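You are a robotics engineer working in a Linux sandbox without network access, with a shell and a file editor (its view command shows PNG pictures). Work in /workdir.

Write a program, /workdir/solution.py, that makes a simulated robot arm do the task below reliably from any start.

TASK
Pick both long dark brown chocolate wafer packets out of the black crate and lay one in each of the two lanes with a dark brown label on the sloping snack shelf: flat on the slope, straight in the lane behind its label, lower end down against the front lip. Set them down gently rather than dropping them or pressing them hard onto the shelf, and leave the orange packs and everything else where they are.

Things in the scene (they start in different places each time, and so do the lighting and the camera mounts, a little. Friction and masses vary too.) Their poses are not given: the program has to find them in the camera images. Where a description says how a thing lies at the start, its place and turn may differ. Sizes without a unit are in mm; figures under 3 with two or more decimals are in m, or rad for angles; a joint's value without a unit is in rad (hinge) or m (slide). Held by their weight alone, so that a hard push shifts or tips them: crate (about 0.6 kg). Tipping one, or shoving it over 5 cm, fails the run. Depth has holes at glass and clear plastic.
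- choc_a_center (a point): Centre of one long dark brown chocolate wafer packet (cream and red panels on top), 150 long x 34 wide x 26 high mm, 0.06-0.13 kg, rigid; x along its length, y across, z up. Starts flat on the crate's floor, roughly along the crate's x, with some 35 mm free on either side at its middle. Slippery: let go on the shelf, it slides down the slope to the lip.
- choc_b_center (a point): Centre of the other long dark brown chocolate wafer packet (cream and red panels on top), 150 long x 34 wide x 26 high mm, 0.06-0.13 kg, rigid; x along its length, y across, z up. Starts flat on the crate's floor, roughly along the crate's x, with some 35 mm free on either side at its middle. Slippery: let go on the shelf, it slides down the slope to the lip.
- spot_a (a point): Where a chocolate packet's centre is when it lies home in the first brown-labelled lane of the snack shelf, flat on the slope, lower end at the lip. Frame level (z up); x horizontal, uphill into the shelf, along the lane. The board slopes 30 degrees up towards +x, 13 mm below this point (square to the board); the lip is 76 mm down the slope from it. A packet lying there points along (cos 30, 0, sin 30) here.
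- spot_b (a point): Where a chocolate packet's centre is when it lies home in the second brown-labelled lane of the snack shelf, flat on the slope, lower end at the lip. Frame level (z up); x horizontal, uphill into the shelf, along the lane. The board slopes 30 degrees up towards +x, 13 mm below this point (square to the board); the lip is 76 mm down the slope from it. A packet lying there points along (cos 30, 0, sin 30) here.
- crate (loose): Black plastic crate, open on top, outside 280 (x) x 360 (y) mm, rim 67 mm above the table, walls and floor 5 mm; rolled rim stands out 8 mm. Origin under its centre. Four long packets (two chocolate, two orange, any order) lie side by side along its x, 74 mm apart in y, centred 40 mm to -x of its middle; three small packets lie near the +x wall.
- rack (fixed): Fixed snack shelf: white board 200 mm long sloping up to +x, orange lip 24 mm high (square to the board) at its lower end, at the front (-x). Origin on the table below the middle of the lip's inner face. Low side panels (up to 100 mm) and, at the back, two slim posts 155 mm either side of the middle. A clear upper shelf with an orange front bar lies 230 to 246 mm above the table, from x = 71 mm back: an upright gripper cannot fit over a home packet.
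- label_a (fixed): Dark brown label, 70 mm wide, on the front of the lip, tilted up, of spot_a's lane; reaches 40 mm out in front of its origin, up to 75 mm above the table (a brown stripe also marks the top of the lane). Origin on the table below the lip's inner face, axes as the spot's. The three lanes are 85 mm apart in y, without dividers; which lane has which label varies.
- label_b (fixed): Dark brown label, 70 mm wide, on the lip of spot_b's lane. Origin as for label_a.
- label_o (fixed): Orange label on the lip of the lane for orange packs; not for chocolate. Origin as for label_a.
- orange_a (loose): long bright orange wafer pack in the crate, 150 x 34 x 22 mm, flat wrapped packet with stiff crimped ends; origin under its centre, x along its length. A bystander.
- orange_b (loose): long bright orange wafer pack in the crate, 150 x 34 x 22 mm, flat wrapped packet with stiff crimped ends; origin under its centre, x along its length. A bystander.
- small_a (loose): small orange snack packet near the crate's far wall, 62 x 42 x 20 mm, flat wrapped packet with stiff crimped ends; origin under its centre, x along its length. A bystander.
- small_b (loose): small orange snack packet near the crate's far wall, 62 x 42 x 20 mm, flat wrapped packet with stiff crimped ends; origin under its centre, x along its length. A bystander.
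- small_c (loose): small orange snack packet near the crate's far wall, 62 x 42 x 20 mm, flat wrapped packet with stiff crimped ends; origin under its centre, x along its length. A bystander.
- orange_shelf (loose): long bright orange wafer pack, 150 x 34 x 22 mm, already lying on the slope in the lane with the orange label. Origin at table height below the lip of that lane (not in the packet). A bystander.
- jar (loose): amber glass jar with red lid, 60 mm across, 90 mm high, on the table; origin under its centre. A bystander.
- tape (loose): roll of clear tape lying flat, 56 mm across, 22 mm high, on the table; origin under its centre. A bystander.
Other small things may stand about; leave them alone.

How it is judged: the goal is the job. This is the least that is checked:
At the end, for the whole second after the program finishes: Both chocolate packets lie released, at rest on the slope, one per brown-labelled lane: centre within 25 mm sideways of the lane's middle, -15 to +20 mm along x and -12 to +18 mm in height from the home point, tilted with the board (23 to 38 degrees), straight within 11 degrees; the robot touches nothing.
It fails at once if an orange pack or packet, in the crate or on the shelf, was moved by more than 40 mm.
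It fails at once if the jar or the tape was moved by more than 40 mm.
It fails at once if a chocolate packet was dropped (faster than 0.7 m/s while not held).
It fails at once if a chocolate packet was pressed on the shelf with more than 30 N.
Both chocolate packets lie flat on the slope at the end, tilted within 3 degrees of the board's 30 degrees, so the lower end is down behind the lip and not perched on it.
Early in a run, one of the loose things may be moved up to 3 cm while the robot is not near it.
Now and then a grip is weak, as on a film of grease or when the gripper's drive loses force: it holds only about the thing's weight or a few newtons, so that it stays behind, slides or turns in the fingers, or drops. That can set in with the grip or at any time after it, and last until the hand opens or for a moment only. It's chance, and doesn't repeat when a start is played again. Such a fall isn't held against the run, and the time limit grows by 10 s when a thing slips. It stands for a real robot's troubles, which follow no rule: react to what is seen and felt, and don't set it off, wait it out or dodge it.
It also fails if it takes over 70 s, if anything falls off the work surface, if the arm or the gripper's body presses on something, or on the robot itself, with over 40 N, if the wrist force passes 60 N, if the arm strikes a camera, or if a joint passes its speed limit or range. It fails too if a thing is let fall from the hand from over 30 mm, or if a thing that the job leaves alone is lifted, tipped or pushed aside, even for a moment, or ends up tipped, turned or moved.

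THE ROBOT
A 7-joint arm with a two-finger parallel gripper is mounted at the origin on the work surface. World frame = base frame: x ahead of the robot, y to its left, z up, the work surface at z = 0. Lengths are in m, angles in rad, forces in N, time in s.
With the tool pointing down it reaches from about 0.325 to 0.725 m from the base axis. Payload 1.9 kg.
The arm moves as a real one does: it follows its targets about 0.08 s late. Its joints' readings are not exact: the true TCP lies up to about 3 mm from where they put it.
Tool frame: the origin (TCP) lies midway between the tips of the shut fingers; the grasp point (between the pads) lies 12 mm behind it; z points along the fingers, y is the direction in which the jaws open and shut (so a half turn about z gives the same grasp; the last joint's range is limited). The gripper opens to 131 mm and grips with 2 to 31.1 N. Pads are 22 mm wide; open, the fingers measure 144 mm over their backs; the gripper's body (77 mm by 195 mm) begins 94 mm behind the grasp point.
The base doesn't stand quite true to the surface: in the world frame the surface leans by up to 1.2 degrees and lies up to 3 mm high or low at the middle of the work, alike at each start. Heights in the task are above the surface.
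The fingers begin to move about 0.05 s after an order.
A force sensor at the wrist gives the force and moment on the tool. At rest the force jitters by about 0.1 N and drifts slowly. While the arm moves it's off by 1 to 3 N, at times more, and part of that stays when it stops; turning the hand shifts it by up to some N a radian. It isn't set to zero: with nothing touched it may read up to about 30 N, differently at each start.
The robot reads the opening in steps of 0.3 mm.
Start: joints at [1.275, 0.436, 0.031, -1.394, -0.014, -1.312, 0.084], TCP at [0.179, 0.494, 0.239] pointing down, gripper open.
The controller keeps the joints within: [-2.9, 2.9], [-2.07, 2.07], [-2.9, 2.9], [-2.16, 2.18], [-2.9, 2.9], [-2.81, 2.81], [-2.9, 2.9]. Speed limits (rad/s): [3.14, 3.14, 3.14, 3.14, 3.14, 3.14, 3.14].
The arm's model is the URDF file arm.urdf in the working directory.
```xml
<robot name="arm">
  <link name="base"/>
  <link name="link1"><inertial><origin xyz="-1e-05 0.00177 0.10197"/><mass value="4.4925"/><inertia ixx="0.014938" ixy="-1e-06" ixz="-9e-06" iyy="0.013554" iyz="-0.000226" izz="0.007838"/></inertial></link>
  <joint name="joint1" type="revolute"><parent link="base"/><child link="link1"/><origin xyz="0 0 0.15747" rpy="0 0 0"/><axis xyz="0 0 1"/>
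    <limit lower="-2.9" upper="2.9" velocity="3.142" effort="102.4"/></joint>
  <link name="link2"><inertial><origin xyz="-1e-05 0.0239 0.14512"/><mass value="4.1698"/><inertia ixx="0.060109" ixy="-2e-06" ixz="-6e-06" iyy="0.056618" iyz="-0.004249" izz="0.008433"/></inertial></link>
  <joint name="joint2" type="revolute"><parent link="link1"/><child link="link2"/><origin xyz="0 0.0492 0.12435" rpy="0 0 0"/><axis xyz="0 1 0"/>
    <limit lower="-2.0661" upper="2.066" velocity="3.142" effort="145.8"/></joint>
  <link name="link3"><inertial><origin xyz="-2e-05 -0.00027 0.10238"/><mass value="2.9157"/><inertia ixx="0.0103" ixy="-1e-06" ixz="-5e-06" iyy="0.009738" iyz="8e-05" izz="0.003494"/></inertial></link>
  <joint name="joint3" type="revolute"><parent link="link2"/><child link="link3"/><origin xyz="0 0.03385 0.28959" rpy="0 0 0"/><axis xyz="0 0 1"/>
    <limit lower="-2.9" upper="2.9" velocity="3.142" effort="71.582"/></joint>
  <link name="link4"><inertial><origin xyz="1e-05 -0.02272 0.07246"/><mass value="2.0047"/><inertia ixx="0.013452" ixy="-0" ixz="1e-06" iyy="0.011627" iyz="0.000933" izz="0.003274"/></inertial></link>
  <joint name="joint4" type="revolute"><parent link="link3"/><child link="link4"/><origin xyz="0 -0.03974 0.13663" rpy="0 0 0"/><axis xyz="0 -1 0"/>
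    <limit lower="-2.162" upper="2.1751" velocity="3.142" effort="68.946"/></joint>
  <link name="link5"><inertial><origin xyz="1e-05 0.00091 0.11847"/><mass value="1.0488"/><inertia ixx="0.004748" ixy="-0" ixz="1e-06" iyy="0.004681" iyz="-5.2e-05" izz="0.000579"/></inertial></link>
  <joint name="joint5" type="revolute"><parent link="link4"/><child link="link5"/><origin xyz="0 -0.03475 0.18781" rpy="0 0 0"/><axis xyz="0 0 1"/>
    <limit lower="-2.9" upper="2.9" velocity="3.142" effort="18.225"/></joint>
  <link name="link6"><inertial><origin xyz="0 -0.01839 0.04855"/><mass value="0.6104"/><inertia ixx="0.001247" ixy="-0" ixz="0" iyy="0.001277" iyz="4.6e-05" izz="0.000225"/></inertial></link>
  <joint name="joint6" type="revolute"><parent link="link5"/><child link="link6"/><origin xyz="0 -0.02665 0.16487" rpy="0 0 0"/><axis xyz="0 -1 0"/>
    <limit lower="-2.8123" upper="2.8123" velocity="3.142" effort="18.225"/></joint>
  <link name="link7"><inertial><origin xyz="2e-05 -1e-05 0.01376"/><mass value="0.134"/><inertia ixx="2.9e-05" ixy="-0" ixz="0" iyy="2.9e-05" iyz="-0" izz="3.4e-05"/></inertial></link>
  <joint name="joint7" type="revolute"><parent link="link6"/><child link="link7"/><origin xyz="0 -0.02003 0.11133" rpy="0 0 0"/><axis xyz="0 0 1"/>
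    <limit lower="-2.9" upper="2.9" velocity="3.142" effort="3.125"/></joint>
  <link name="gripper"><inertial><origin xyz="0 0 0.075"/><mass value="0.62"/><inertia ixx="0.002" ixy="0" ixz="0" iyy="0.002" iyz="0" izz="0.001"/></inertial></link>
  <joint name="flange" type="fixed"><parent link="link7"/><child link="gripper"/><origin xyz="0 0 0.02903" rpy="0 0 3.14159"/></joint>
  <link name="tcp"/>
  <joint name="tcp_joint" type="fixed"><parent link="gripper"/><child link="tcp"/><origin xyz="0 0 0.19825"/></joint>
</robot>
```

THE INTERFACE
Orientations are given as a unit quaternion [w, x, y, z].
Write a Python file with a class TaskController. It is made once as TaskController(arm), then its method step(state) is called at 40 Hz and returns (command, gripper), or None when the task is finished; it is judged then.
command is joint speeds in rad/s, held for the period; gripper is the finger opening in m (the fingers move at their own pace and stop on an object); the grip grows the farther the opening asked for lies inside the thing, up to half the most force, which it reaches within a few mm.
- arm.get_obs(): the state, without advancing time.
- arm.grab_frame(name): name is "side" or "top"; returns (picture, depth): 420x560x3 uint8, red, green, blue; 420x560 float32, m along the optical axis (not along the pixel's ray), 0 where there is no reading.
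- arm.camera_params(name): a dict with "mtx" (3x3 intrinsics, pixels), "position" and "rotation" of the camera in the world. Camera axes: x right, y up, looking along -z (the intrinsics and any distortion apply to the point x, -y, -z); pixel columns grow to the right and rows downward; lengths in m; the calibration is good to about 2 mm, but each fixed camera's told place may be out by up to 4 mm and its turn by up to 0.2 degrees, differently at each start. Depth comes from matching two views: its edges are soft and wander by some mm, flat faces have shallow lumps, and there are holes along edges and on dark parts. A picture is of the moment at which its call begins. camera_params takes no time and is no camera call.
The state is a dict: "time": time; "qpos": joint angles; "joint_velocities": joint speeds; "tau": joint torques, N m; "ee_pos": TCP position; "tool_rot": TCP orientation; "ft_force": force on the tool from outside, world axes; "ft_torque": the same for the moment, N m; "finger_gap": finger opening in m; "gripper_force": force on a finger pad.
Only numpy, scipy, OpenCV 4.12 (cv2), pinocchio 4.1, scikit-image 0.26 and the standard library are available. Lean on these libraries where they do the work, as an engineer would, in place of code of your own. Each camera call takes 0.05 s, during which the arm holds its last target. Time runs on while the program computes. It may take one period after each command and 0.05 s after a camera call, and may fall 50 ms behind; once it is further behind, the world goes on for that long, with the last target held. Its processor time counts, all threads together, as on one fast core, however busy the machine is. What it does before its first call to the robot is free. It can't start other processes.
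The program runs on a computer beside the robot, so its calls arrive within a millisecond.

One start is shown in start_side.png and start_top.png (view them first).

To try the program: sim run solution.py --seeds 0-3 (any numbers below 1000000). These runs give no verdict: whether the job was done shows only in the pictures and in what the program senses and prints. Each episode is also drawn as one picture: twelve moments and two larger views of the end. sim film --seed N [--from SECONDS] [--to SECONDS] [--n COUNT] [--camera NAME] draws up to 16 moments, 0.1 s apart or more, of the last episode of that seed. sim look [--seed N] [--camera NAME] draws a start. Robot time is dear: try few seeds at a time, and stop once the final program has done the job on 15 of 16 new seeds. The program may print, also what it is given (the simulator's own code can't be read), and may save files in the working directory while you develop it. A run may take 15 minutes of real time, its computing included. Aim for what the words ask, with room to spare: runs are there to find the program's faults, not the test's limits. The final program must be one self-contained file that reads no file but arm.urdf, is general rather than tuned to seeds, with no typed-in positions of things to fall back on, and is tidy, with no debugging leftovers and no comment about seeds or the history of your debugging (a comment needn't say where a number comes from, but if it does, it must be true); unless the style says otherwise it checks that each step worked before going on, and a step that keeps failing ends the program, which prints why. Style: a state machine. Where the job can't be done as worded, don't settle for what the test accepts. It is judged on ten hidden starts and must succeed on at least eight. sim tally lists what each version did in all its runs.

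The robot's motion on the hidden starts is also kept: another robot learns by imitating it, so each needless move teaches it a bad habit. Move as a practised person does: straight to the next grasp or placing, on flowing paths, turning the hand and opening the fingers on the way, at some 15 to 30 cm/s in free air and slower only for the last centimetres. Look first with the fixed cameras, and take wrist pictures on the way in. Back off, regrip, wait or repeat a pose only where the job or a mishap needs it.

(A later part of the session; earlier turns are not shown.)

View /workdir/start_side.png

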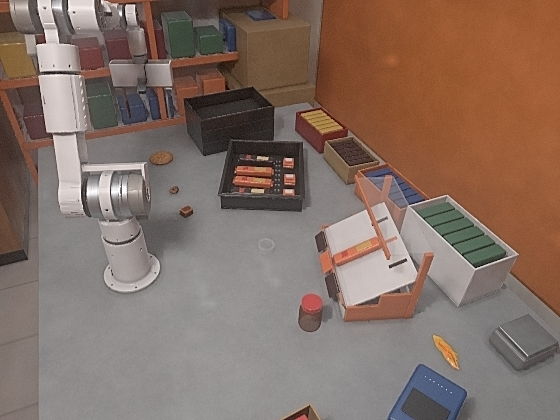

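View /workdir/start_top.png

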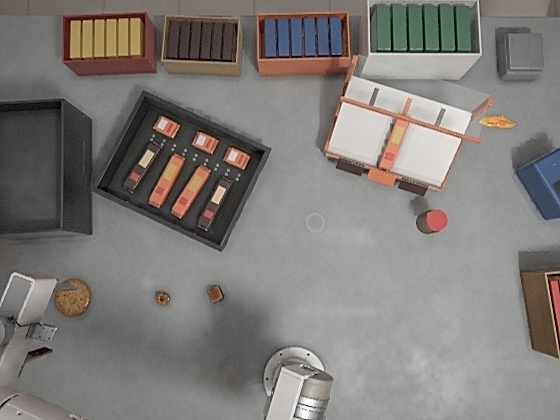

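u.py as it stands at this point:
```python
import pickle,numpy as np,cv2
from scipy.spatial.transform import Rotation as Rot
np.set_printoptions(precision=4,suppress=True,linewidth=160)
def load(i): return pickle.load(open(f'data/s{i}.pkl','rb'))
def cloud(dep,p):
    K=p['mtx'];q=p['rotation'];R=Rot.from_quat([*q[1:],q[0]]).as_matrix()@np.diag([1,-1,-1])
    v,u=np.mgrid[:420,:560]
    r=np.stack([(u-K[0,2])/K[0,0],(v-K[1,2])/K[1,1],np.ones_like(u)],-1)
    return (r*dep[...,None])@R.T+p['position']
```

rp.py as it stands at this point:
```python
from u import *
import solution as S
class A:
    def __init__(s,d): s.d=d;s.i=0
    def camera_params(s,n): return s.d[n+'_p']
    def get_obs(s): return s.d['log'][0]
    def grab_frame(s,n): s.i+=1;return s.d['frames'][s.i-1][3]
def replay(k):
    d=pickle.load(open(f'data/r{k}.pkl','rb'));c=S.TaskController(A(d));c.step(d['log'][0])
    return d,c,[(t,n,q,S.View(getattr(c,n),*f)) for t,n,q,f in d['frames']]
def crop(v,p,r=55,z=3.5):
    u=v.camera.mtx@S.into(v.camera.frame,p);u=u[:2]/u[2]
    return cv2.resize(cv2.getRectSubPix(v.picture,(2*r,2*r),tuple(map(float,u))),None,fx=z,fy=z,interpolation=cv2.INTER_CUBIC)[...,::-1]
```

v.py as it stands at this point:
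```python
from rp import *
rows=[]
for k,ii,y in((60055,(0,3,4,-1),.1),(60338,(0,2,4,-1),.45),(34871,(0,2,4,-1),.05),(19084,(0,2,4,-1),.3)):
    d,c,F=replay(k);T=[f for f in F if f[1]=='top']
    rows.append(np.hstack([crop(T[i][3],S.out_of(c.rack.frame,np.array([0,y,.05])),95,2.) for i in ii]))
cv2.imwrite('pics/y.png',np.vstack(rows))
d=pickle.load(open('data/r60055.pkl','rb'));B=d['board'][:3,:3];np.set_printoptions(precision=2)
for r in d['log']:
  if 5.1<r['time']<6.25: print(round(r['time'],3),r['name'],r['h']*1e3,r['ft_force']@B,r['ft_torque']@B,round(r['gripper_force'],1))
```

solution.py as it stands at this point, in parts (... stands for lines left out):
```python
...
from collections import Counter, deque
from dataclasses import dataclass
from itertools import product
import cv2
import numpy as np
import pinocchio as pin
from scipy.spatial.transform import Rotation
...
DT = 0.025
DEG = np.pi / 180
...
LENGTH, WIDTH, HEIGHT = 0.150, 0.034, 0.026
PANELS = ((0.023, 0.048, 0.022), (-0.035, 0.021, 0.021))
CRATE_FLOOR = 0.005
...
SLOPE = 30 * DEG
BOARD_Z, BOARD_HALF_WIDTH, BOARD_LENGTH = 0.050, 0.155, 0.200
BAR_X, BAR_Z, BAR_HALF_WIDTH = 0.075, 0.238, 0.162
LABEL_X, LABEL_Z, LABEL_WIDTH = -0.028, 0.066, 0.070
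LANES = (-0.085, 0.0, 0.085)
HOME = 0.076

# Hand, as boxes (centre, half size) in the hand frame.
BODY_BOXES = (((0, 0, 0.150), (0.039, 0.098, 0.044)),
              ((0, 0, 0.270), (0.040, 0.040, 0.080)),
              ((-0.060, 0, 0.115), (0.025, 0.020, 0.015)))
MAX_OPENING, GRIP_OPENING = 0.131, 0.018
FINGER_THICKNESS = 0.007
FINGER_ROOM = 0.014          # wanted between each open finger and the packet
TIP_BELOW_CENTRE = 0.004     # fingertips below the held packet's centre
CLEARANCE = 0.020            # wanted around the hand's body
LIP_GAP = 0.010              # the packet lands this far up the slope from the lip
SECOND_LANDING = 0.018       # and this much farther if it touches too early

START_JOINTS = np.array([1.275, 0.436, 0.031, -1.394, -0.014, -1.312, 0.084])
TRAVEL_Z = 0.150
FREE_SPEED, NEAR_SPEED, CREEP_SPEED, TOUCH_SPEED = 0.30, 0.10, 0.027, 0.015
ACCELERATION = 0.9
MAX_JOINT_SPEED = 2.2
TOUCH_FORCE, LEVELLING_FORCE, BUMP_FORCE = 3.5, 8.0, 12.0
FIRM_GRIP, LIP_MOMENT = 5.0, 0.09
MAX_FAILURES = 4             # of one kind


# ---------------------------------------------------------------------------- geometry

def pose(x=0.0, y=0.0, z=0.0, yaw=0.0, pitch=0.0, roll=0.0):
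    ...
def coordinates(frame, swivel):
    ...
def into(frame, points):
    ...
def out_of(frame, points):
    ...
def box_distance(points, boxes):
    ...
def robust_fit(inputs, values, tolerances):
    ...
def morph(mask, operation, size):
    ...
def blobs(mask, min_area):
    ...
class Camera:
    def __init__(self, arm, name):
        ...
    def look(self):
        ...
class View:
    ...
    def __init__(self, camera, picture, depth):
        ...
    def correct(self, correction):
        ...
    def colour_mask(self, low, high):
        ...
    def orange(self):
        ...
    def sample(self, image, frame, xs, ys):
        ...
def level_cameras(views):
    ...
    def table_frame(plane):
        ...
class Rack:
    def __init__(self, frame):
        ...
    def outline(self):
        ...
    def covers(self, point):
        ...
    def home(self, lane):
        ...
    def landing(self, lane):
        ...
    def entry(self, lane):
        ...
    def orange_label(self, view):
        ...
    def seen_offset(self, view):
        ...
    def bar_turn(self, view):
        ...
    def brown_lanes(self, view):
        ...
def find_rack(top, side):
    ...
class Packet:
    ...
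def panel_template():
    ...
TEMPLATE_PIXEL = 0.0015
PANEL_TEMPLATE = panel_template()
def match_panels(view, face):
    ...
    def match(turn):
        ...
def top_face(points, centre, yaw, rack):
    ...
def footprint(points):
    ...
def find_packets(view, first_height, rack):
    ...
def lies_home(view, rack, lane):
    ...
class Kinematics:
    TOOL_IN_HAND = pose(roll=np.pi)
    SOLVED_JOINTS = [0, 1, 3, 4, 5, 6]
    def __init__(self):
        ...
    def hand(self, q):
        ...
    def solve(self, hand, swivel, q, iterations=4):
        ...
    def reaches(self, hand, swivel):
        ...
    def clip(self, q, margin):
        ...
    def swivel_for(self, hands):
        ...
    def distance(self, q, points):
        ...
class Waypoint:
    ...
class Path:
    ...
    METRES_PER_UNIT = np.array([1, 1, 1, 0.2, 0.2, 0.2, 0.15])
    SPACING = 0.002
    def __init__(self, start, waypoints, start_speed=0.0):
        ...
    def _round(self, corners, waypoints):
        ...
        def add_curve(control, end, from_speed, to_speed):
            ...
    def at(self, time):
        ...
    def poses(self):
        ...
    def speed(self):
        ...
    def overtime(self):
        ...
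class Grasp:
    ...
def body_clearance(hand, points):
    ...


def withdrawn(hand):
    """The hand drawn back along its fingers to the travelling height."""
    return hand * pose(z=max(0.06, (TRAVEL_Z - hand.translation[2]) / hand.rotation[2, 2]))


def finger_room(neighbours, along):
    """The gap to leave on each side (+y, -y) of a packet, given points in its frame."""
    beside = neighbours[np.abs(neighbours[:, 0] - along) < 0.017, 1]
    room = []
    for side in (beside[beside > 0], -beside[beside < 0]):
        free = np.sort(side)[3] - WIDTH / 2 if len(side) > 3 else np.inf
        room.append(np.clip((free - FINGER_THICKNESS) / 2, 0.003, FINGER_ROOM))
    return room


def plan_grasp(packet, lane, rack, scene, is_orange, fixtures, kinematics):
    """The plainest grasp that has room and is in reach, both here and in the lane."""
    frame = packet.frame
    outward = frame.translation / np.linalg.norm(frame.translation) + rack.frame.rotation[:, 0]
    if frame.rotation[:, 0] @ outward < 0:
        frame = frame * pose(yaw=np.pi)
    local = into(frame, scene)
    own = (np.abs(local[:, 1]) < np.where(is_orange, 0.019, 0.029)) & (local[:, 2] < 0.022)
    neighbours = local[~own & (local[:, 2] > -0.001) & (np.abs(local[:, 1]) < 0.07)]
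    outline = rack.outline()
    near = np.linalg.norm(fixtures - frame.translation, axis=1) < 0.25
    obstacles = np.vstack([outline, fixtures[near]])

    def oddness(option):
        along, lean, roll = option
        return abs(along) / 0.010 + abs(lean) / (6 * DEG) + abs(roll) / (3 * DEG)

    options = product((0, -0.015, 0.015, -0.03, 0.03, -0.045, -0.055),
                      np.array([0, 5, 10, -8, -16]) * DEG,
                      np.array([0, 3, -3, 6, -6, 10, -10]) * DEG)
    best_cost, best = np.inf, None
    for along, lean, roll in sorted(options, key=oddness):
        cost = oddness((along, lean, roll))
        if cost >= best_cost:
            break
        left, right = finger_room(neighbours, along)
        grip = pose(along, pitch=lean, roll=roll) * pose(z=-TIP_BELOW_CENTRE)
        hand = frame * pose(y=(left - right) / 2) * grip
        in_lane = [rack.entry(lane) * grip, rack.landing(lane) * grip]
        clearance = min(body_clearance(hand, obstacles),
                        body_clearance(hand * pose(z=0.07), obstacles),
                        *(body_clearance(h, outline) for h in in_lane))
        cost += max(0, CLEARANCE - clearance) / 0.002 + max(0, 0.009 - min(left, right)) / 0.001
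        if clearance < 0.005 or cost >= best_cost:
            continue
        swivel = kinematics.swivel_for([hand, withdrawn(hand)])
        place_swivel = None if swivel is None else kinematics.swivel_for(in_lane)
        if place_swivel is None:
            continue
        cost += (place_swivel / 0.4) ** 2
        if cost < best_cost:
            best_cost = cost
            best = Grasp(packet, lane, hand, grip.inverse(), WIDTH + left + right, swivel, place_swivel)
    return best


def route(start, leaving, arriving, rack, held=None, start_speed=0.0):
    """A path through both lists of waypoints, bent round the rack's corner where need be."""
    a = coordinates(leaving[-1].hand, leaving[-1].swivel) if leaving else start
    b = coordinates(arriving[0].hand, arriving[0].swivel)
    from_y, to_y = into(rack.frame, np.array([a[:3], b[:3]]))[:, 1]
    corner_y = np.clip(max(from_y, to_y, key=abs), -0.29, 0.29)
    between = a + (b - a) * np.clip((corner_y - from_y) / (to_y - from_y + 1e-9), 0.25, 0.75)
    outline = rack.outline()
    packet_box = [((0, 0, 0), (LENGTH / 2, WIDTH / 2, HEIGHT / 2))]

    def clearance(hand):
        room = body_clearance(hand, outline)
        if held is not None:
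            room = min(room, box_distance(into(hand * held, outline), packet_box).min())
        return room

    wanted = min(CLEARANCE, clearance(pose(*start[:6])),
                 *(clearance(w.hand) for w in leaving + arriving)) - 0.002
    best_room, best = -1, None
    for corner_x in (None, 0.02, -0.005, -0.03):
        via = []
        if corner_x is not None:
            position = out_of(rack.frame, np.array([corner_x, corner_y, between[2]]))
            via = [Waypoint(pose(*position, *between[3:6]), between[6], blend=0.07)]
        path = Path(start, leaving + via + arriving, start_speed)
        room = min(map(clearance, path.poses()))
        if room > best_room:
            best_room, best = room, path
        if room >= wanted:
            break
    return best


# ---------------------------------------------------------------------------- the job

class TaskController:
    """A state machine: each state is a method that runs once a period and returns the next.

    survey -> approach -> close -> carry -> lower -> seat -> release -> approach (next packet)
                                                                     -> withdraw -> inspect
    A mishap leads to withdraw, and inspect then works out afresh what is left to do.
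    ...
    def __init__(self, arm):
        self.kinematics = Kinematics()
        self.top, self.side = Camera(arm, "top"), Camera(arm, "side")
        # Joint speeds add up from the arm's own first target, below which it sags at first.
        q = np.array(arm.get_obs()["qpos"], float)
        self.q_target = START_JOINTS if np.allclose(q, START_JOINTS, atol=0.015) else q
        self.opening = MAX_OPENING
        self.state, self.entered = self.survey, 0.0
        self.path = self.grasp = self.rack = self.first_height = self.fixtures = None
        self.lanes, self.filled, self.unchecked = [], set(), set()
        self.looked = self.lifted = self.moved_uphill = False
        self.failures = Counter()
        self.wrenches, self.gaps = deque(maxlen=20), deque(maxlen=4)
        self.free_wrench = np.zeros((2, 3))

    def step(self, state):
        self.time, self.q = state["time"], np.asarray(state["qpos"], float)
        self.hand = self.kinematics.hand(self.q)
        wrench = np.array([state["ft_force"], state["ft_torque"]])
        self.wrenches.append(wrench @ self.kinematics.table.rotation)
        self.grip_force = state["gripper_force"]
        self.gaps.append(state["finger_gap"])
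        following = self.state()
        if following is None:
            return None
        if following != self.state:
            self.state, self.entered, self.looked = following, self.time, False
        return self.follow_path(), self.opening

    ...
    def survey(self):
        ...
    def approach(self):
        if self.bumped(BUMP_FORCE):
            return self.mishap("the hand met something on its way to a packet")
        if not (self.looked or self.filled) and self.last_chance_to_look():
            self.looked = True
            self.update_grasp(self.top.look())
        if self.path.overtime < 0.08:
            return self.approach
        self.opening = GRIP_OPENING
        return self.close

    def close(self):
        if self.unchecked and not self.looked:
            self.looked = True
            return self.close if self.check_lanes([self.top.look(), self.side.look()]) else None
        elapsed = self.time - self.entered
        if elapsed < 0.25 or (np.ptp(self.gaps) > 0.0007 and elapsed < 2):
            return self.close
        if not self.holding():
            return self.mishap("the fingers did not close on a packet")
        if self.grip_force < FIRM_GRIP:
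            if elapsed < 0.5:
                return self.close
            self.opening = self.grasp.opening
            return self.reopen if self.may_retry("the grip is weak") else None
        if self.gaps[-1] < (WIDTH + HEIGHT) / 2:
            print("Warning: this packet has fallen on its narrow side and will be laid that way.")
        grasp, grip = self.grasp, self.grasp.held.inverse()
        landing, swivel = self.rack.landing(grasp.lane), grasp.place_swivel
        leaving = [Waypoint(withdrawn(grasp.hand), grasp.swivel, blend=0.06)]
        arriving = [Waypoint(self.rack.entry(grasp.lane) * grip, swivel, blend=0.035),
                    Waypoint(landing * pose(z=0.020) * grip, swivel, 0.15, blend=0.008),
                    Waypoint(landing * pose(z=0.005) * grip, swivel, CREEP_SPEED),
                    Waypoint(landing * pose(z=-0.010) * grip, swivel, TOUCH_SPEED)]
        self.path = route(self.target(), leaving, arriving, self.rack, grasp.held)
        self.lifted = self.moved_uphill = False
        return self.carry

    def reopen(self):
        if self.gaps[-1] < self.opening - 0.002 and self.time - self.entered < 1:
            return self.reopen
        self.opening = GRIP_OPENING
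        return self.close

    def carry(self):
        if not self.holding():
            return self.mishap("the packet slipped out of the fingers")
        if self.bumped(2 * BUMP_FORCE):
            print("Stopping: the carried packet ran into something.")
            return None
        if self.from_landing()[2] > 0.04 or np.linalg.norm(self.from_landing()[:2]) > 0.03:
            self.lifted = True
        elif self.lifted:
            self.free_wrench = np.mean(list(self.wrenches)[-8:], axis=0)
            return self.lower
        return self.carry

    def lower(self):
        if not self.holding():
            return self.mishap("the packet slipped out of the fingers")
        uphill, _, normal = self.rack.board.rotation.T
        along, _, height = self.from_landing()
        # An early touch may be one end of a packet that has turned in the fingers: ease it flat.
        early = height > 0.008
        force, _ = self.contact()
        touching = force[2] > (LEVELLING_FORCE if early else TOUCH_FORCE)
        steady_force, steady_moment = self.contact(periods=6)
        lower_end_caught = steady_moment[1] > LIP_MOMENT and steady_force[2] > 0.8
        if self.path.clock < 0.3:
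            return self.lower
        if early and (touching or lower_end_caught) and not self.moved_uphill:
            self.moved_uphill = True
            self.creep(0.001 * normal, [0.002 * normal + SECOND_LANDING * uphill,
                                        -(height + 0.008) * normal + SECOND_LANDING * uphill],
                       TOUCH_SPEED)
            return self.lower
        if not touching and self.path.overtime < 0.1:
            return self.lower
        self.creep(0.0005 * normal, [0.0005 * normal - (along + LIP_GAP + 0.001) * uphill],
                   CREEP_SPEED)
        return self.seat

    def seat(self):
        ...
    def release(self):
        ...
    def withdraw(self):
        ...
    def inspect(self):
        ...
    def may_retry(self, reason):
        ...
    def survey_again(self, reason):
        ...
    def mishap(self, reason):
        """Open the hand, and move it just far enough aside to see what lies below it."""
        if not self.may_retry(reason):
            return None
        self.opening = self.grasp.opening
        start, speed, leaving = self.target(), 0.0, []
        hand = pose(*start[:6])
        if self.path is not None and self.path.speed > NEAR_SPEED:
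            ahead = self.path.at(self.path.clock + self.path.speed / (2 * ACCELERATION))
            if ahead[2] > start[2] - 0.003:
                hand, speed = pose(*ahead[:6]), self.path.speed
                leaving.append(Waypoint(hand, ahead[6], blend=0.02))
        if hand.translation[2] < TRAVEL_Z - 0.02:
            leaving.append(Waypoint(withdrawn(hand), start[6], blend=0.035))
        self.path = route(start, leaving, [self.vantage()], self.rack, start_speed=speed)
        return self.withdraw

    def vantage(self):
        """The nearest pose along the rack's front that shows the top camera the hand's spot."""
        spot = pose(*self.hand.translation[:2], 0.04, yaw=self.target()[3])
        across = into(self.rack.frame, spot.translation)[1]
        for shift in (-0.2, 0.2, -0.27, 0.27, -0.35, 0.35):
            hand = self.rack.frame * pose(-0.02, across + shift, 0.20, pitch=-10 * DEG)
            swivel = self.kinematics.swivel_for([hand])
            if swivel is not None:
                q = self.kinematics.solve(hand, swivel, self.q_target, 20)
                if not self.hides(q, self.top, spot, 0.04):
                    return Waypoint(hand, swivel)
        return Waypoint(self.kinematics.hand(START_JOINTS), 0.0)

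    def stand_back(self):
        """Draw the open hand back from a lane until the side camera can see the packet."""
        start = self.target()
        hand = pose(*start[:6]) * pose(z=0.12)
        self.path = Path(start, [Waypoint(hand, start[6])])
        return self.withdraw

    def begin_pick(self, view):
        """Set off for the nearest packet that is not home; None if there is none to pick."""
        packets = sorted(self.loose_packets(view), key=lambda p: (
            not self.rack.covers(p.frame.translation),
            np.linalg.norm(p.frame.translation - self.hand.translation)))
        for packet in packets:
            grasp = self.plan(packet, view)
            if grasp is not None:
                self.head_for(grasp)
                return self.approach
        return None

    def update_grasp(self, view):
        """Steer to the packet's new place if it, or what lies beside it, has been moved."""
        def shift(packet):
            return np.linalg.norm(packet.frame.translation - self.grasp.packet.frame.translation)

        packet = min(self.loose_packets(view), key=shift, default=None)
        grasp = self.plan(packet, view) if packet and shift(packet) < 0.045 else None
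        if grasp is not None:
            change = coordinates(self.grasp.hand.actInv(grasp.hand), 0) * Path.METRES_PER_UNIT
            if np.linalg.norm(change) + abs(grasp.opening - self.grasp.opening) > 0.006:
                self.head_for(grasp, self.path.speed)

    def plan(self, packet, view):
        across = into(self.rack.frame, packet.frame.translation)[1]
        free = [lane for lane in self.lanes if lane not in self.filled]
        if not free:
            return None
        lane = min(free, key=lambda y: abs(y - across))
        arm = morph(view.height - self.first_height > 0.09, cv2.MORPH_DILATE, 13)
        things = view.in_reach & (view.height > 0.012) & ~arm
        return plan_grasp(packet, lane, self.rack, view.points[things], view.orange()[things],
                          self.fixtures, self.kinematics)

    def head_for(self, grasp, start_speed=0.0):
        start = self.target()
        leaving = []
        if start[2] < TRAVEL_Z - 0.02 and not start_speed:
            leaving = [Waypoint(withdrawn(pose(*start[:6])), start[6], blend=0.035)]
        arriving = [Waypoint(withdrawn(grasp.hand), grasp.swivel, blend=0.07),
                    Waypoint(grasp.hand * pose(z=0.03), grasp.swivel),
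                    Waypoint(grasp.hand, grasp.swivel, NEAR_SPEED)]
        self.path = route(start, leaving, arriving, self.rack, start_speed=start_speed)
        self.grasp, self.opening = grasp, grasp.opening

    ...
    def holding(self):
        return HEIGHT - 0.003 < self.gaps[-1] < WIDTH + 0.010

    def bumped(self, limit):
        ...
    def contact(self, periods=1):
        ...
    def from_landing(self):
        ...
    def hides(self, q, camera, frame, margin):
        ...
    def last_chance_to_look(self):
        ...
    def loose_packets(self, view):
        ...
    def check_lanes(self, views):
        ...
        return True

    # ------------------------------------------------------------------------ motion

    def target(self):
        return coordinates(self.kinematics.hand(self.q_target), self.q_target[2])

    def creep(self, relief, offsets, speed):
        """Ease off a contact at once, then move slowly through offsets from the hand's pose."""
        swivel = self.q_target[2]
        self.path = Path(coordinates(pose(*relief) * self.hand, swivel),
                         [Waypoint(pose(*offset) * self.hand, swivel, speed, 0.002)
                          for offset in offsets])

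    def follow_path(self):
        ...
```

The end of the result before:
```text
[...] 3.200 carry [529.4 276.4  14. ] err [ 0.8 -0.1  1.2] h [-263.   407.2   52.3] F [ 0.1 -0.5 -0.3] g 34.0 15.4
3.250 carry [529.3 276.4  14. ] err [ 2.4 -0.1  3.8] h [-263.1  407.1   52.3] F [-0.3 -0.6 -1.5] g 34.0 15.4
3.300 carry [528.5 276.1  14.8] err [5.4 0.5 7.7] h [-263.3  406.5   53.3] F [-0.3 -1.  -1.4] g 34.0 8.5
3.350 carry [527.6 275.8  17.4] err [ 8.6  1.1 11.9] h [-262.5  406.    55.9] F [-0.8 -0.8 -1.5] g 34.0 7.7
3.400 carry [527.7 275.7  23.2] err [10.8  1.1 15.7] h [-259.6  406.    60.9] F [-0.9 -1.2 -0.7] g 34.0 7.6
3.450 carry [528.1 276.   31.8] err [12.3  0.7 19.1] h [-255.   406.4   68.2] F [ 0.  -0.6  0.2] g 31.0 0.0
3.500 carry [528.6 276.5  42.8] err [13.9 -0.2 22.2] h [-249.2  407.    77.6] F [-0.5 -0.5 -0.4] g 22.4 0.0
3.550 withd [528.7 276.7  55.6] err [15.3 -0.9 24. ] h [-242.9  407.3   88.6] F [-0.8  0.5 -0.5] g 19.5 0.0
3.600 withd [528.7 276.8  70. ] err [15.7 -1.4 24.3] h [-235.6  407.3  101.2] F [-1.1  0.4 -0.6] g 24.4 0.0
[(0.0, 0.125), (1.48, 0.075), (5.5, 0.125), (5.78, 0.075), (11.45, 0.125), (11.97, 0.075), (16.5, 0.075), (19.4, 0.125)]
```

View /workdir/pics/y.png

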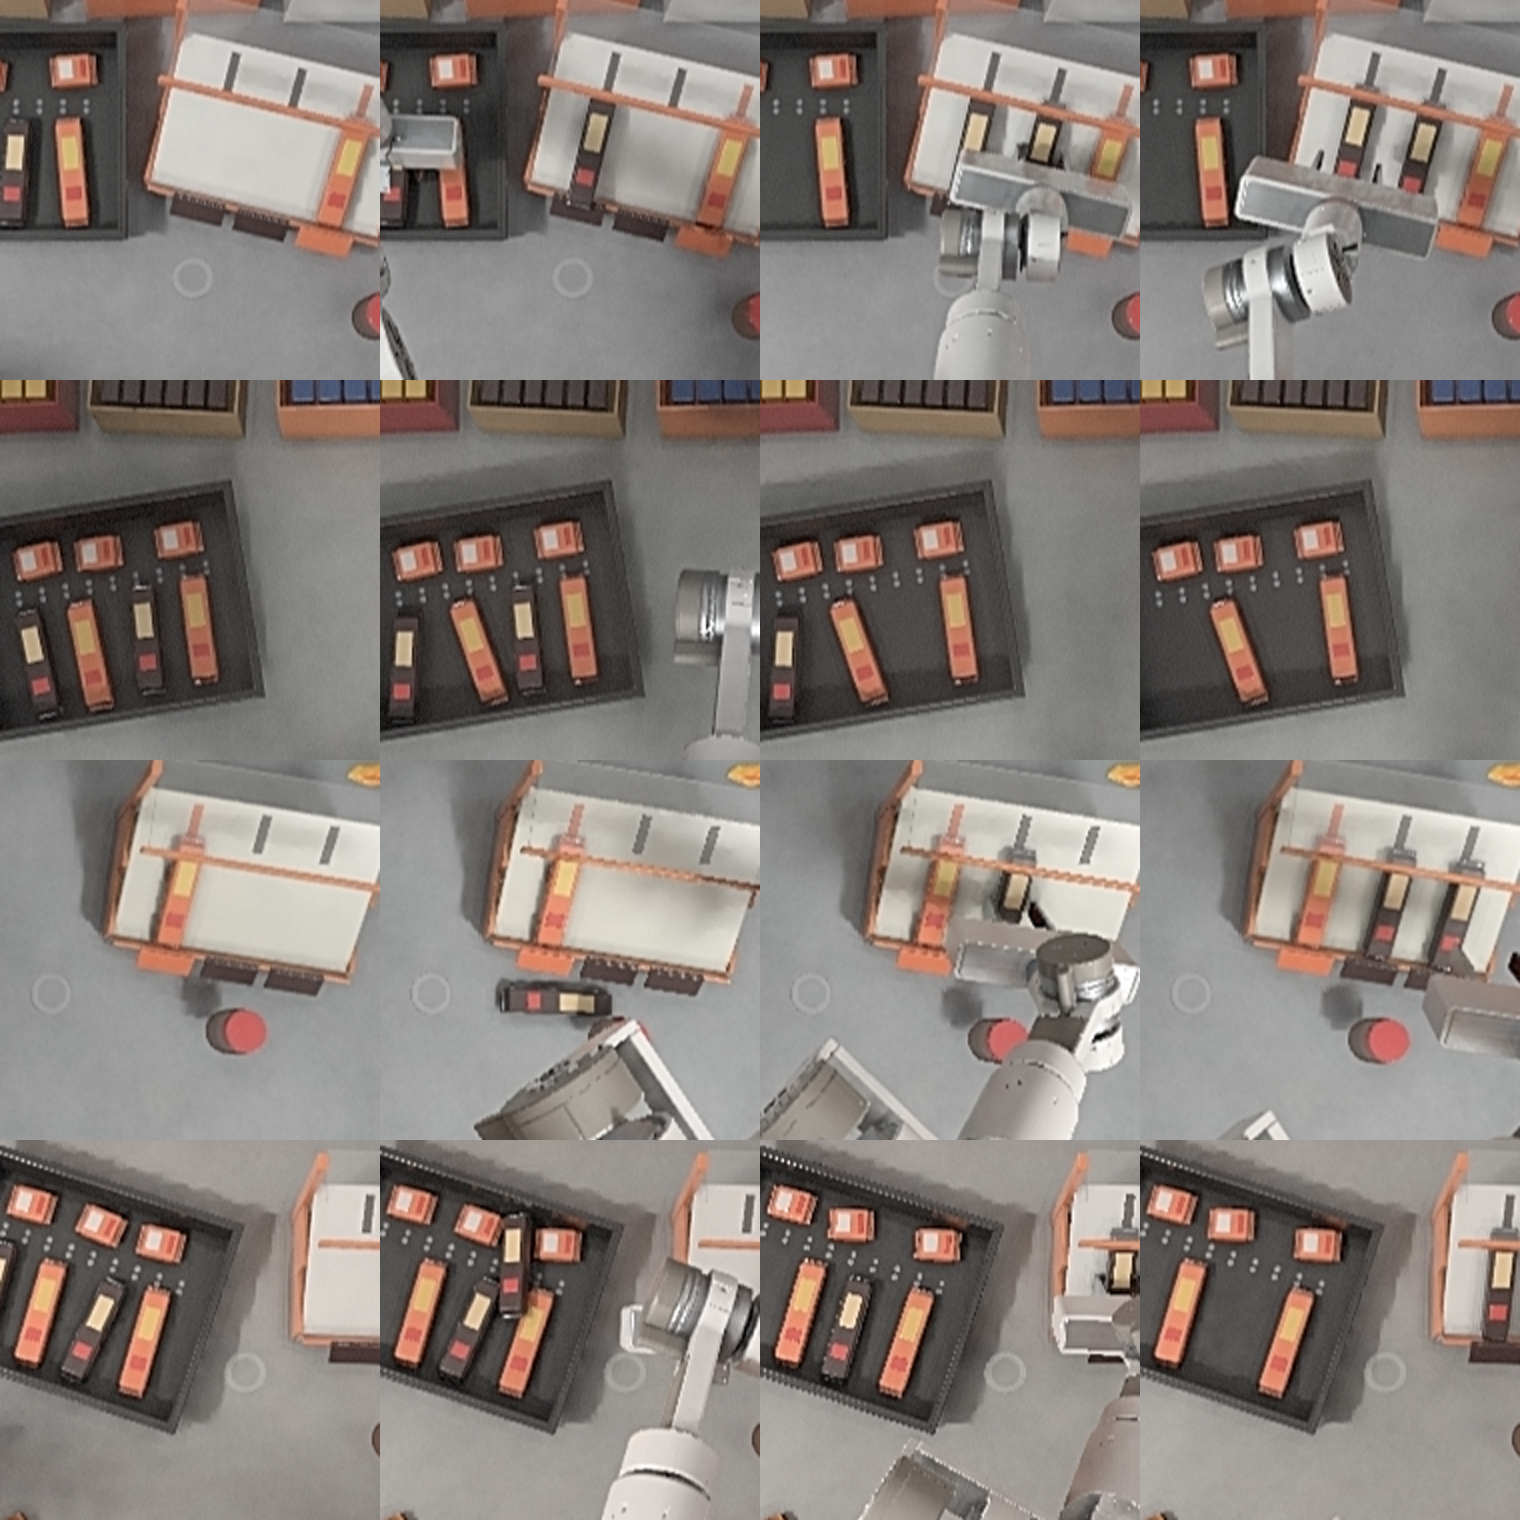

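```bash
cd /workdir; python - <<'E'
s=open('solution.py').read()
def R(a,b):
    global s
    assert s.count(a)==1,a
    s=s.replace(a,b)
def B(a,b,c):
    global s
    i=s.index(a);j=s.index(b,i);s=s[:i]+c+s[j:]
B('        wrench = np.array([state["ft_force"]','        self.grip_force','''        force, moment = np.array([state["ft_force"], state["ft_torque"]]) @ self.kinematics.table.rotation
        moment_at_tcp = moment + np.cross(WRIST_HEIGHT * self.hand.rotation[:, 2], force)
        self.wrenches.append(np.array([force, moment_at_tcp]))
''')
R("MAX_OPENING, GRIP","WRIST_HEIGHT = 0.198         # of the force sensor above the TCP\nMAX_OPENING, GRIP")
R('''    def carry(self):
        if not self.holding():
''','''    def carry(self):
        if not self.holding():
            lift = np.linalg.norm(self.hand.translation - self.grasp.hand.translation)
            if lift < 0.04 and not self.regripped:
                return self.regrip()
''')
B("        start, speed, leaving = self.target(), 0.0, []","        self.path = route(start, leaving, [self.vantage","""        start = self.target()
        leaving, speed = self.braking()
        hand = leaving[0].hand if leaving else pose(*start[:6])
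        if hand.translation[2] < TRAVEL_Z - 0.02:
            leaving.append(Waypoint(withdrawn(hand), start[6], blend=0.035))
""")
R("    def vantage(self):",'''    def regrip(self):
        """Go straight back down to a packet that stayed behind."""
        if not self.may_retry("the packet stayed behind"):
            return None
        self.regripped, self.opening = True, self.grasp.opening
        leaving, speed = self.braking()
        self.path = Path(self.target(), leaving + descent(self.grasp), speed)
        return self.approach

    def vantage(self):''')
R("    def creep(self",'''    def braking(self):
        """Waypoints and start speed for running out along the path; none if that leads down."""
        if self.path is not None and self.path.speed > NEAR_SPEED:
            ahead = self.path.at(self.path.clock + self.path.speed / (2 * ACCELERATION))
            if ahead[2] > self.target()[2] - 0.003:
                return [Waypoint(pose(*ahead[:6]), ahead[6], blend=0.02)], self.path.speed
        return [], 0.0

    def creep(self''')
R(''', blend=0.07),
                    Waypoint(grasp.hand * pose(z=0.03), grasp.swivel),
                    Waypoint(grasp.hand, grasp.swivel, NEAR_SPEED)]''',", blend=0.07), *descent(grasp)]")
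R("def finger_room",'''def descent(grasp):
    return [Waypoint(grasp.hand * pose(z=0.03), grasp.swivel),
            Waypoint(grasp.hand, grasp.swivel, NEAR_SPEED)]


def finger_room''')
R('''        if not (self.looked or self.filled) and self.last_chance_to_look():
            self.looked = True
''','''        if self.look_on_the_way and self.last_chance_to_look():
            self.look_on_the_way = False
''')
R('''                self.head_for(grasp)
''','''                self.head_for(grasp)
                self.look_on_the_way, self.regripped = not self.filled, False
''')
R("self.looked = self.lifted = self.moved_uphill = False","self.looked = self.look_on_the_way = False\n        self.regripped = self.lifted = self.moved_uphill = False")
R('''    neighbours = local[~own & (local[:, 2] > -0.001) & (np.abs(local[:, 1]) < 0.07)]
''','''    local = np.vstack([local[~own], into(frame, fixtures)])
    neighbours = local[(local[:, 2] > -0.001) & (np.abs(local[:, 1]) < 0.07)]
''')
R("    A mishap leads to withdraw, and","    A weak grip leads to reopen, and a packet that stays behind back to approach. Any other\n    mishap leads to withdraw, and")
open('solution.py','w').write(s)
E
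cat > v.py <<'E'
from u import *
import glob
o=[]
for f in glob.glob('data/r*.pkl'):
    d=pickle.load(open(f,'rb'));L=d['log'];B=d['board'][:3,:3]
    for i in range(1,len(L)):
      if L[i]['name']=='lower' and L[i-1]['name']=='carry':
        j=i
        while L[j]['name']=='lower' and L[j]['h'][2]>.008:j+=1
        W=np.array([[(r['ft_torque']+np.cross(.198*r['hand'][:3,2],r['ft_force']))@B[:,1],r['ft_force']@B[:,2]] for r in L[i-8:j]]);W-=W[:8].mean(0)
        o.append('%s %.2f %.1f'%(f[6:-4],*[np.convolve(c,np.ones(6)/6,'valid').max() for c in W.T]))
print(' | '.join(o))
E
python v.py
(cat solution.py wrap.txt fault.txt; echo "MODES={60055:'off',86982:'off',78374:0.0}") | sed 's/s._t+.25/s._t+.2/; s/,.039)/,.037)/' > dev.py; sim run dev.py --seeds 0-1; sim run dev.py --seeds 5
```

```text
57772 0.27 0.2 | 57772 0.02 0.3 | 86982 0.30 2.3 | 86982 0.06 0.3 | 86982 0.01 0.2 | 3287 0.15 0.1 | 3287 0.02 0.2 | 3287 0.02 0.2 | 60055 0.36 3.4 | 60055 0.08 0.2 | 60055 0.06 0.2 | 34871 0.09 0.1 | 34871 0.07 0.1 | 60338 0.13 0.1 | 60338 0.20 0.2 | 96747 0.22 0.3 | 96747 0.09 0.4 | 61960 0.02 0.3 | 61960 0.09 0.2 | 6034 0.09 0.2 | 6034 0.08 0.3 | 79611 0.01 0.1 | 79611 0.06 0.5 | 19084 0.04 0.2 | 19084 0.14 0.3 | 78374 0.11 0.2 | 78374 0.18 0.2 | 20864 0.02 0.5 | 20864 0.08 0.3
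seed 0: ran (21.7 s)
  peaks (forces smoothed over 0.04 s; joint_speed as a share of its limit): {'wrist_N': 7.04, 'joint_speed': 0.52}
  printed:
      t=0.00 head_for [ 0.517  0.399  0.014 -0.222  0.     0.     0.   ] lane 0.085 open 0.062 [ 0. -0.  0.] True
      DROP 3.0 [0.51708458 0.39916469 0.0138594 ]
    Retrying: the packet slipped out of the fingers.
      t=5.22 head_for [ 0.511  0.324  0.014 -0.048  0.     0.     0.   ] lane 0.085 open 0.062 [ 0. -0.  0.] True
      t=11.82 head_for [ 0.517  0.399  0.014 -0.218  0.     0.     0.   ] lane 0.0 open 0.062 [ 0. -0.  0.] True
    Done: both chocolate packets lie in their lanes.
    key 78374 approach@0.1 close@2.7 carry@3.0 withdraw@3.4 inspect@5.2 approach@5.3 close@7.3 carry@7.7 lower@10.0 seat@11.1(1,-4) release@11.7(-8,-4) approach@11.9 close@14.9 carry@15.2 lower@18.1 seat@18.8(1,2) release@19.3(-10,2) withdraw@19.5 inspect@20.3
seed 1: ran (16.82 s)
  peaks (forces smoothed over 0.04 s; joint_speed as a share of its limit): {'wrist_N': 10.85, 'joint_speed': 0.7}
  printed:
      t=0.00 head_for [ 0.525  0.318  0.014  0.211 -0.     0.     0.   ] lane 0.085 open 0.062 [ 0. -0.  0.] True
      t=1.40 head_for [ 0.539  0.321  0.014  0.192 -0.14   0.     0.   ] lane 0.085 open 0.062 [-0.015  0.14  -0.4  ] True
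      t=8.53 head_for [ 0.532  0.167  0.014  0.147 -0.     0.     0.   ] lane -0.085 open 0.062 [ 0. -0.  0.] True
    Done: both chocolate packets lie in their lanes.
    key 86982 approach@0.1 close@2.7 carry@3.0 lower@5.2 seat@7.8(20,3) release@8.4(10,5) approach@8.6 close@10.8 carry@11.1 lower@13.2 seat@13.9(1,4) release@14.4(-7,5) withdraw@14.6 inspect@15.4
seed 0 drawn, picture: /workdir/pics/film_33_0.png
seed 1 drawn, picture: /workdir/pics/film_33_1.png
2 run
seed 5: ran (17.42 s)
  peaks (forces smoothed over 0.04 s; joint_speed as a share of its limit): {'wrist_N': 6.11, 'joint_speed': 0.4}
  printed:
      t=0.00 head_for [ 0.61   0.335  0.014 -0.115  0.     0.     0.   ] lane 0.085 open 0.062 [ 0. -0.  0.] True
      t=9.00 head_for [ 0.584  0.193  0.014 -0.061  0.     0.     0.   ] lane 0.0 open 0.062 [ 0. -0.  0.] True
    Done: both chocolate packets lie in their lanes.
    key 60055 approach@0.1 close@3.0 carry@3.3 lower@5.5 seat@8.2(22,3) release@8.8(11,4) approach@9.1 close@11.3 carry@11.6 lower@13.7 seat@14.5(1,0) release@15.1(-10,1) withdraw@15.2 inspect@16.0
seed 5 drawn, picture: /workdir/pics/film_34_5.png
1 run
```

```bash
cd /workdir; cat > v.py <<'E'
from rp import *
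import glob
fr=S.finger_room;N={}
def f2(n,a): N['n']=n;return fr(n,a)
S.finger_room=f2
for f in glob.glob('data/r*.pkl'):
    k=f[6:-4];d,c,F=replay(k);p0=c.grasp.packet;o=[]
    for i in(0,2):
        v=F[i][3];c.q=F[i][2];p=min(c.loose_packets(v),key=lambda p:np.linalg.norm(p.frame.translation-p0.frame.translation));c.plan(p,v)
        o.append([int(1e3*min(fr(N['n'],a))) for a in(-.02,0,.02)])
        if k=='86982' and i==2:
            n=N['n'];print(n[(abs(n[:,0]-.02)<.017)&(abs(n[:,1])<.042)]);im=crop(v,p.frame.translation,50,8)
            v.picture=cv2.applyColorMap(np.nan_to_num(v.height/.2*255).clip(0,255).astype('u1'),cv2.COLORMAP_TURBO)[...,::-1].copy();v.picture[np.isnan(v.height)]=0
            cv2.imwrite('pics/y.png',np.hstack([im,crop(v,p.frame.translation,50,8)]))
    print(k,o)
E
python v.py
```

View /workdir/pics/y.png

```text
57772 [[14, 14, 14], [14, 14, 14]]
[[ 0.0163  0.0313  0.0085]
 [ 0.0151  0.0312 -0.    ]
 [ 0.0118  0.0311  0.0022]
 [ 0.0092  0.0316  0.0018]
 [ 0.0071  0.0349  0.0014]
 [ 0.0051  0.0382  0.0008]]
86982 [[14, 14, 14], [14, 3, 3]]
3287 [[14, 14, 13], [14, 14, 14]]
60055 [[14, 14, 14], [14, 14, 14]]
34871 [[14, 14, 14], [14, 12, 14]]
60338 [[14, 13, 13], [14, 14, 12]]
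96747 [[14, 14, 14], [14, 14, 14]]
61960 [[14, 14, 14], [14, 14, 14]]
6034 [[13, 14, 14], [14, 14, 14]]
79611 [[14, 14, 14], [14, 12, 12]]
19084 [[14, 14, 14], [14, 14, 14]]
78374 [[14, 14, 14], [14, 14, 13]]
20864 [[14, 14, 14], [14, 14, 14]]
```

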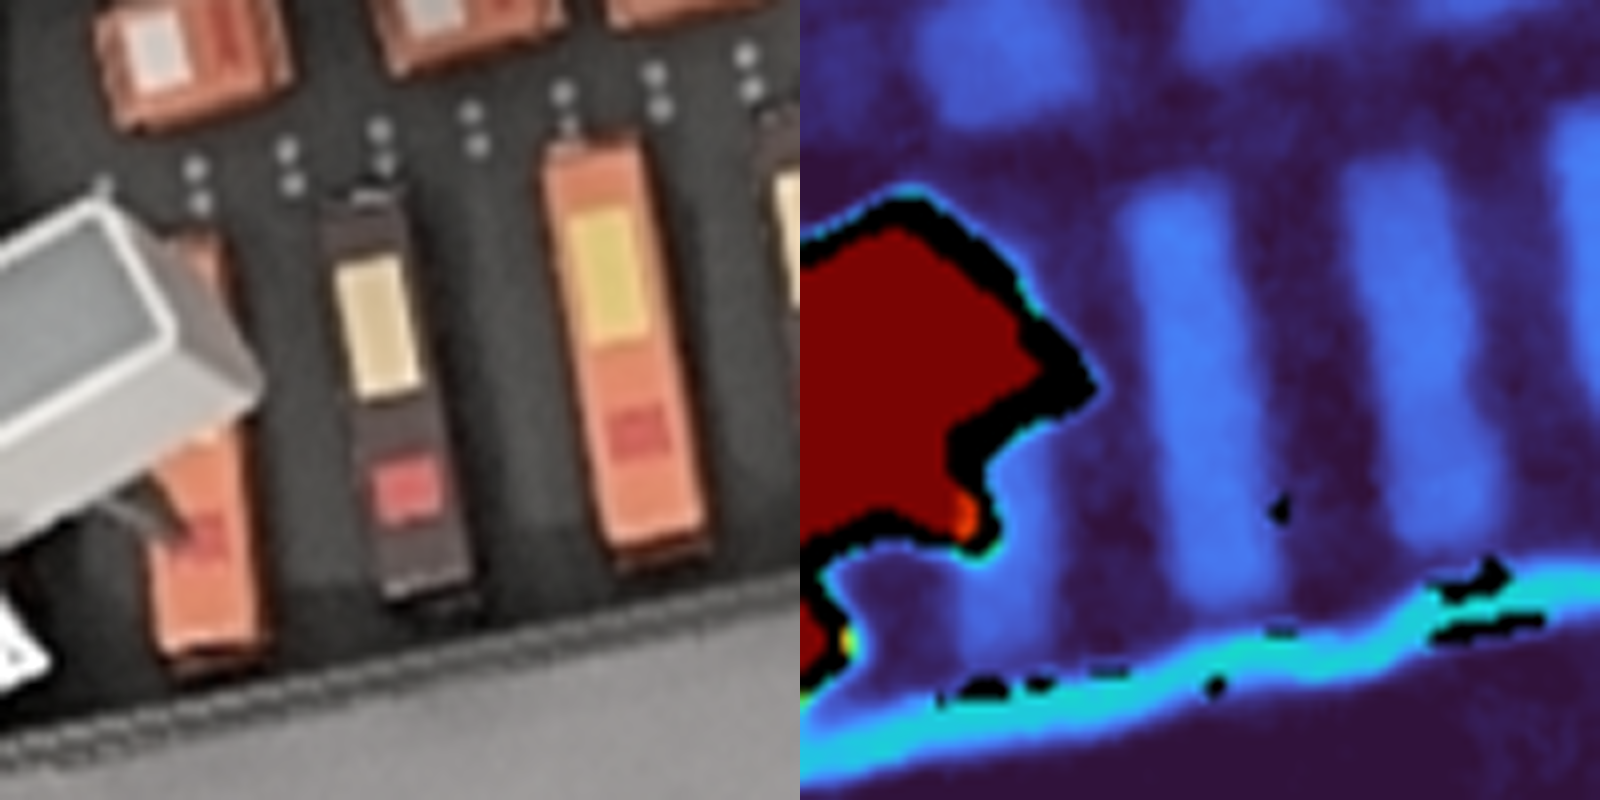

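```bash
cd /workdir; python - <<'E'
s=open('solution.py').read()
def R(a,b):
    global s
    assert s.count(a)==1,a
    s=s.replace(a,b)
def B(a,b,c):
    global s
    i=s.index(a);j=s.index(b,i);s=s[:i]+c+s[j:]
R("        arm = morph(view.height - self.first_height > 0.09, cv2.MORPH_DILATE, 13)","        # The arm is left out, along with the false depth around its edges.\n        arm = morph(view.height - self.first_height > 0.12, cv2.MORPH_DILATE, 23)")
B("            change = coordinates(self.grasp.hand","                self.head_for(grasp, self.path",'''            change = pin.log6(self.grasp.hand.actInv(grasp.hand))
            if (np.linalg.norm(change.linear) > 0.004 or np.linalg.norm(change.angular) > 4 * DEG
                    or grasp.opening < self.grasp.opening - 0.006):
''')
R("return HEIGHT - 0.003 < self.gaps[-1] < WIDTH + 0.010","return self.gaps[-1] > self.held_width - 0.004")
R('''        if not self.holding():
            return self.mishap("the fingers did''','''        if not HEIGHT - 0.003 < self.gaps[-1] < WIDTH + 0.010:
            return self.mishap("the fingers did''')
R("        if self.gaps[-1] < (WIDTH + HEIGHT) / 2:\n","        self.held_width = WIDTH if self.gaps[-1] > WIDTH - 0.003 else HEIGHT\n        if self.held_width == HEIGHT:\n")
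R("        self.opening = MAX_OPENING\n","        self.opening, self.held_width = MAX_OPENING, WIDTH\n")
R("steady_force[2] > 0.8","steady_force[2] > LIP_FORCE");R("FIRM_GRIP, LIP_MOMENT = 5.0, 0.09","FIRM_GRIP, LIP_FORCE, LIP_MOMENT = 5.0, 1.2, 0.09")
open('solution.py','w').write(s)
from u import *
import glob
np.set_printoptions(precision=2)
for f in glob.glob('data/r*.pkl'):
    L=pickle.load(open(f,'rb'))['log'];v=np.abs(np.diff([r['qt'] for r in L],axis=0))/.025;i=v.max(1).argmax();print(f,L[i]['time'],L[i]['name'],v[i].argmax(),v[max(i-4,0):i+5].max(1),L[i]['qt'])
E
```

```text
data/r57772.pkl 12.575 approach 6 [1.73 1.86 1.94 2.   2.02 1.92 1.78 1.66 1.54] [-0.31  0.23  0.   -2.11  0.07 -0.35 -0.07]
data/r86982.pkl 4.9 carry 6 [1.86 2.2  2.2  2.2  2.2  2.2  2.2  2.2  2.2 ] [ 0.41  0.47 -0.39 -2.    0.15 -0.07  0.15]
data/r3287.pkl 22.175 carry 6 [1.07 1.08 1.09 1.1  1.1  1.05 0.96 0.86 0.75] [-0.48  0.43  0.   -1.8   0.18 -0.45 -0.28]
data/r60055.pkl 4.025 carry 3 [0.87 0.98 1.1  1.21 1.29 1.28 1.25 1.21 1.18] [ 0.51  0.79  0.   -1.03 -0.03 -1.26  0.65]
data/r34871.pkl 11.375 carry 6 [2.2 2.2 2.2 2.2 2.2 2.2 2.2 2.2 2.2] [-0.65  0.33  0.   -1.93  0.25 -0.48 -0.45]
data/r60338.pkl 18.45 carry 6 [1.04 1.05 1.05 1.06 1.06 1.06 1.06 1.05 1.05] [-0.27  0.28  0.   -1.98  0.3  -0.52 -0.33]
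data/r96747.pkl 5.075 carry 6 [2.2  2.2  2.2  2.2  2.2  2.2  2.2  2.2  2.17] [ 0.24  0.29 -0.53 -2.08  0.55 -0.4  -0.53]
data/r61960.pkl 7.675 approach 6 [1.92 1.98 2.06 2.15 2.18 2.07 1.96 1.84 1.72] [ 0.03  0.22 -0.34 -2.11  0.43 -0.41 -0.56]
data/r6034.pkl 9.525 carry 6 [1.04 1.1  1.16 1.23 1.26 1.23 1.16 1.06 0.94] [-0.3   0.46  0.   -1.73  0.14 -0.52 -0.23]
data/r79611.pkl 17.05 withdraw 0 [0.95 0.96 0.96 0.96 0.96 0.96 0.96 0.96 0.95] [ 0.3  -0.08  0.   -2.14  0.08 -0.78 -0.24]
data/r19084.pkl 12.5 approach 6 [1.54 1.7  1.86 2.01 2.12 2.11 2.06 2.01 1.95] [-0.43  0.29  0.   -1.96  0.35 -0.48 -0.61]
data/r78374.pkl 17.55 carry 6 [1.53 1.58 1.62 1.66 1.7  1.67 1.56 1.44 1.29] [-0.19  0.35  0.   -1.92  0.14 -0.4  -0.2 ]
data/r20864.pkl 5.475 carry 6 [1.34 1.37 1.39 1.42 1.43 1.37 1.26 1.15 1.03] [-0.3   0.43  0.   -1.8   0.27 -0.47 -0.44]
```

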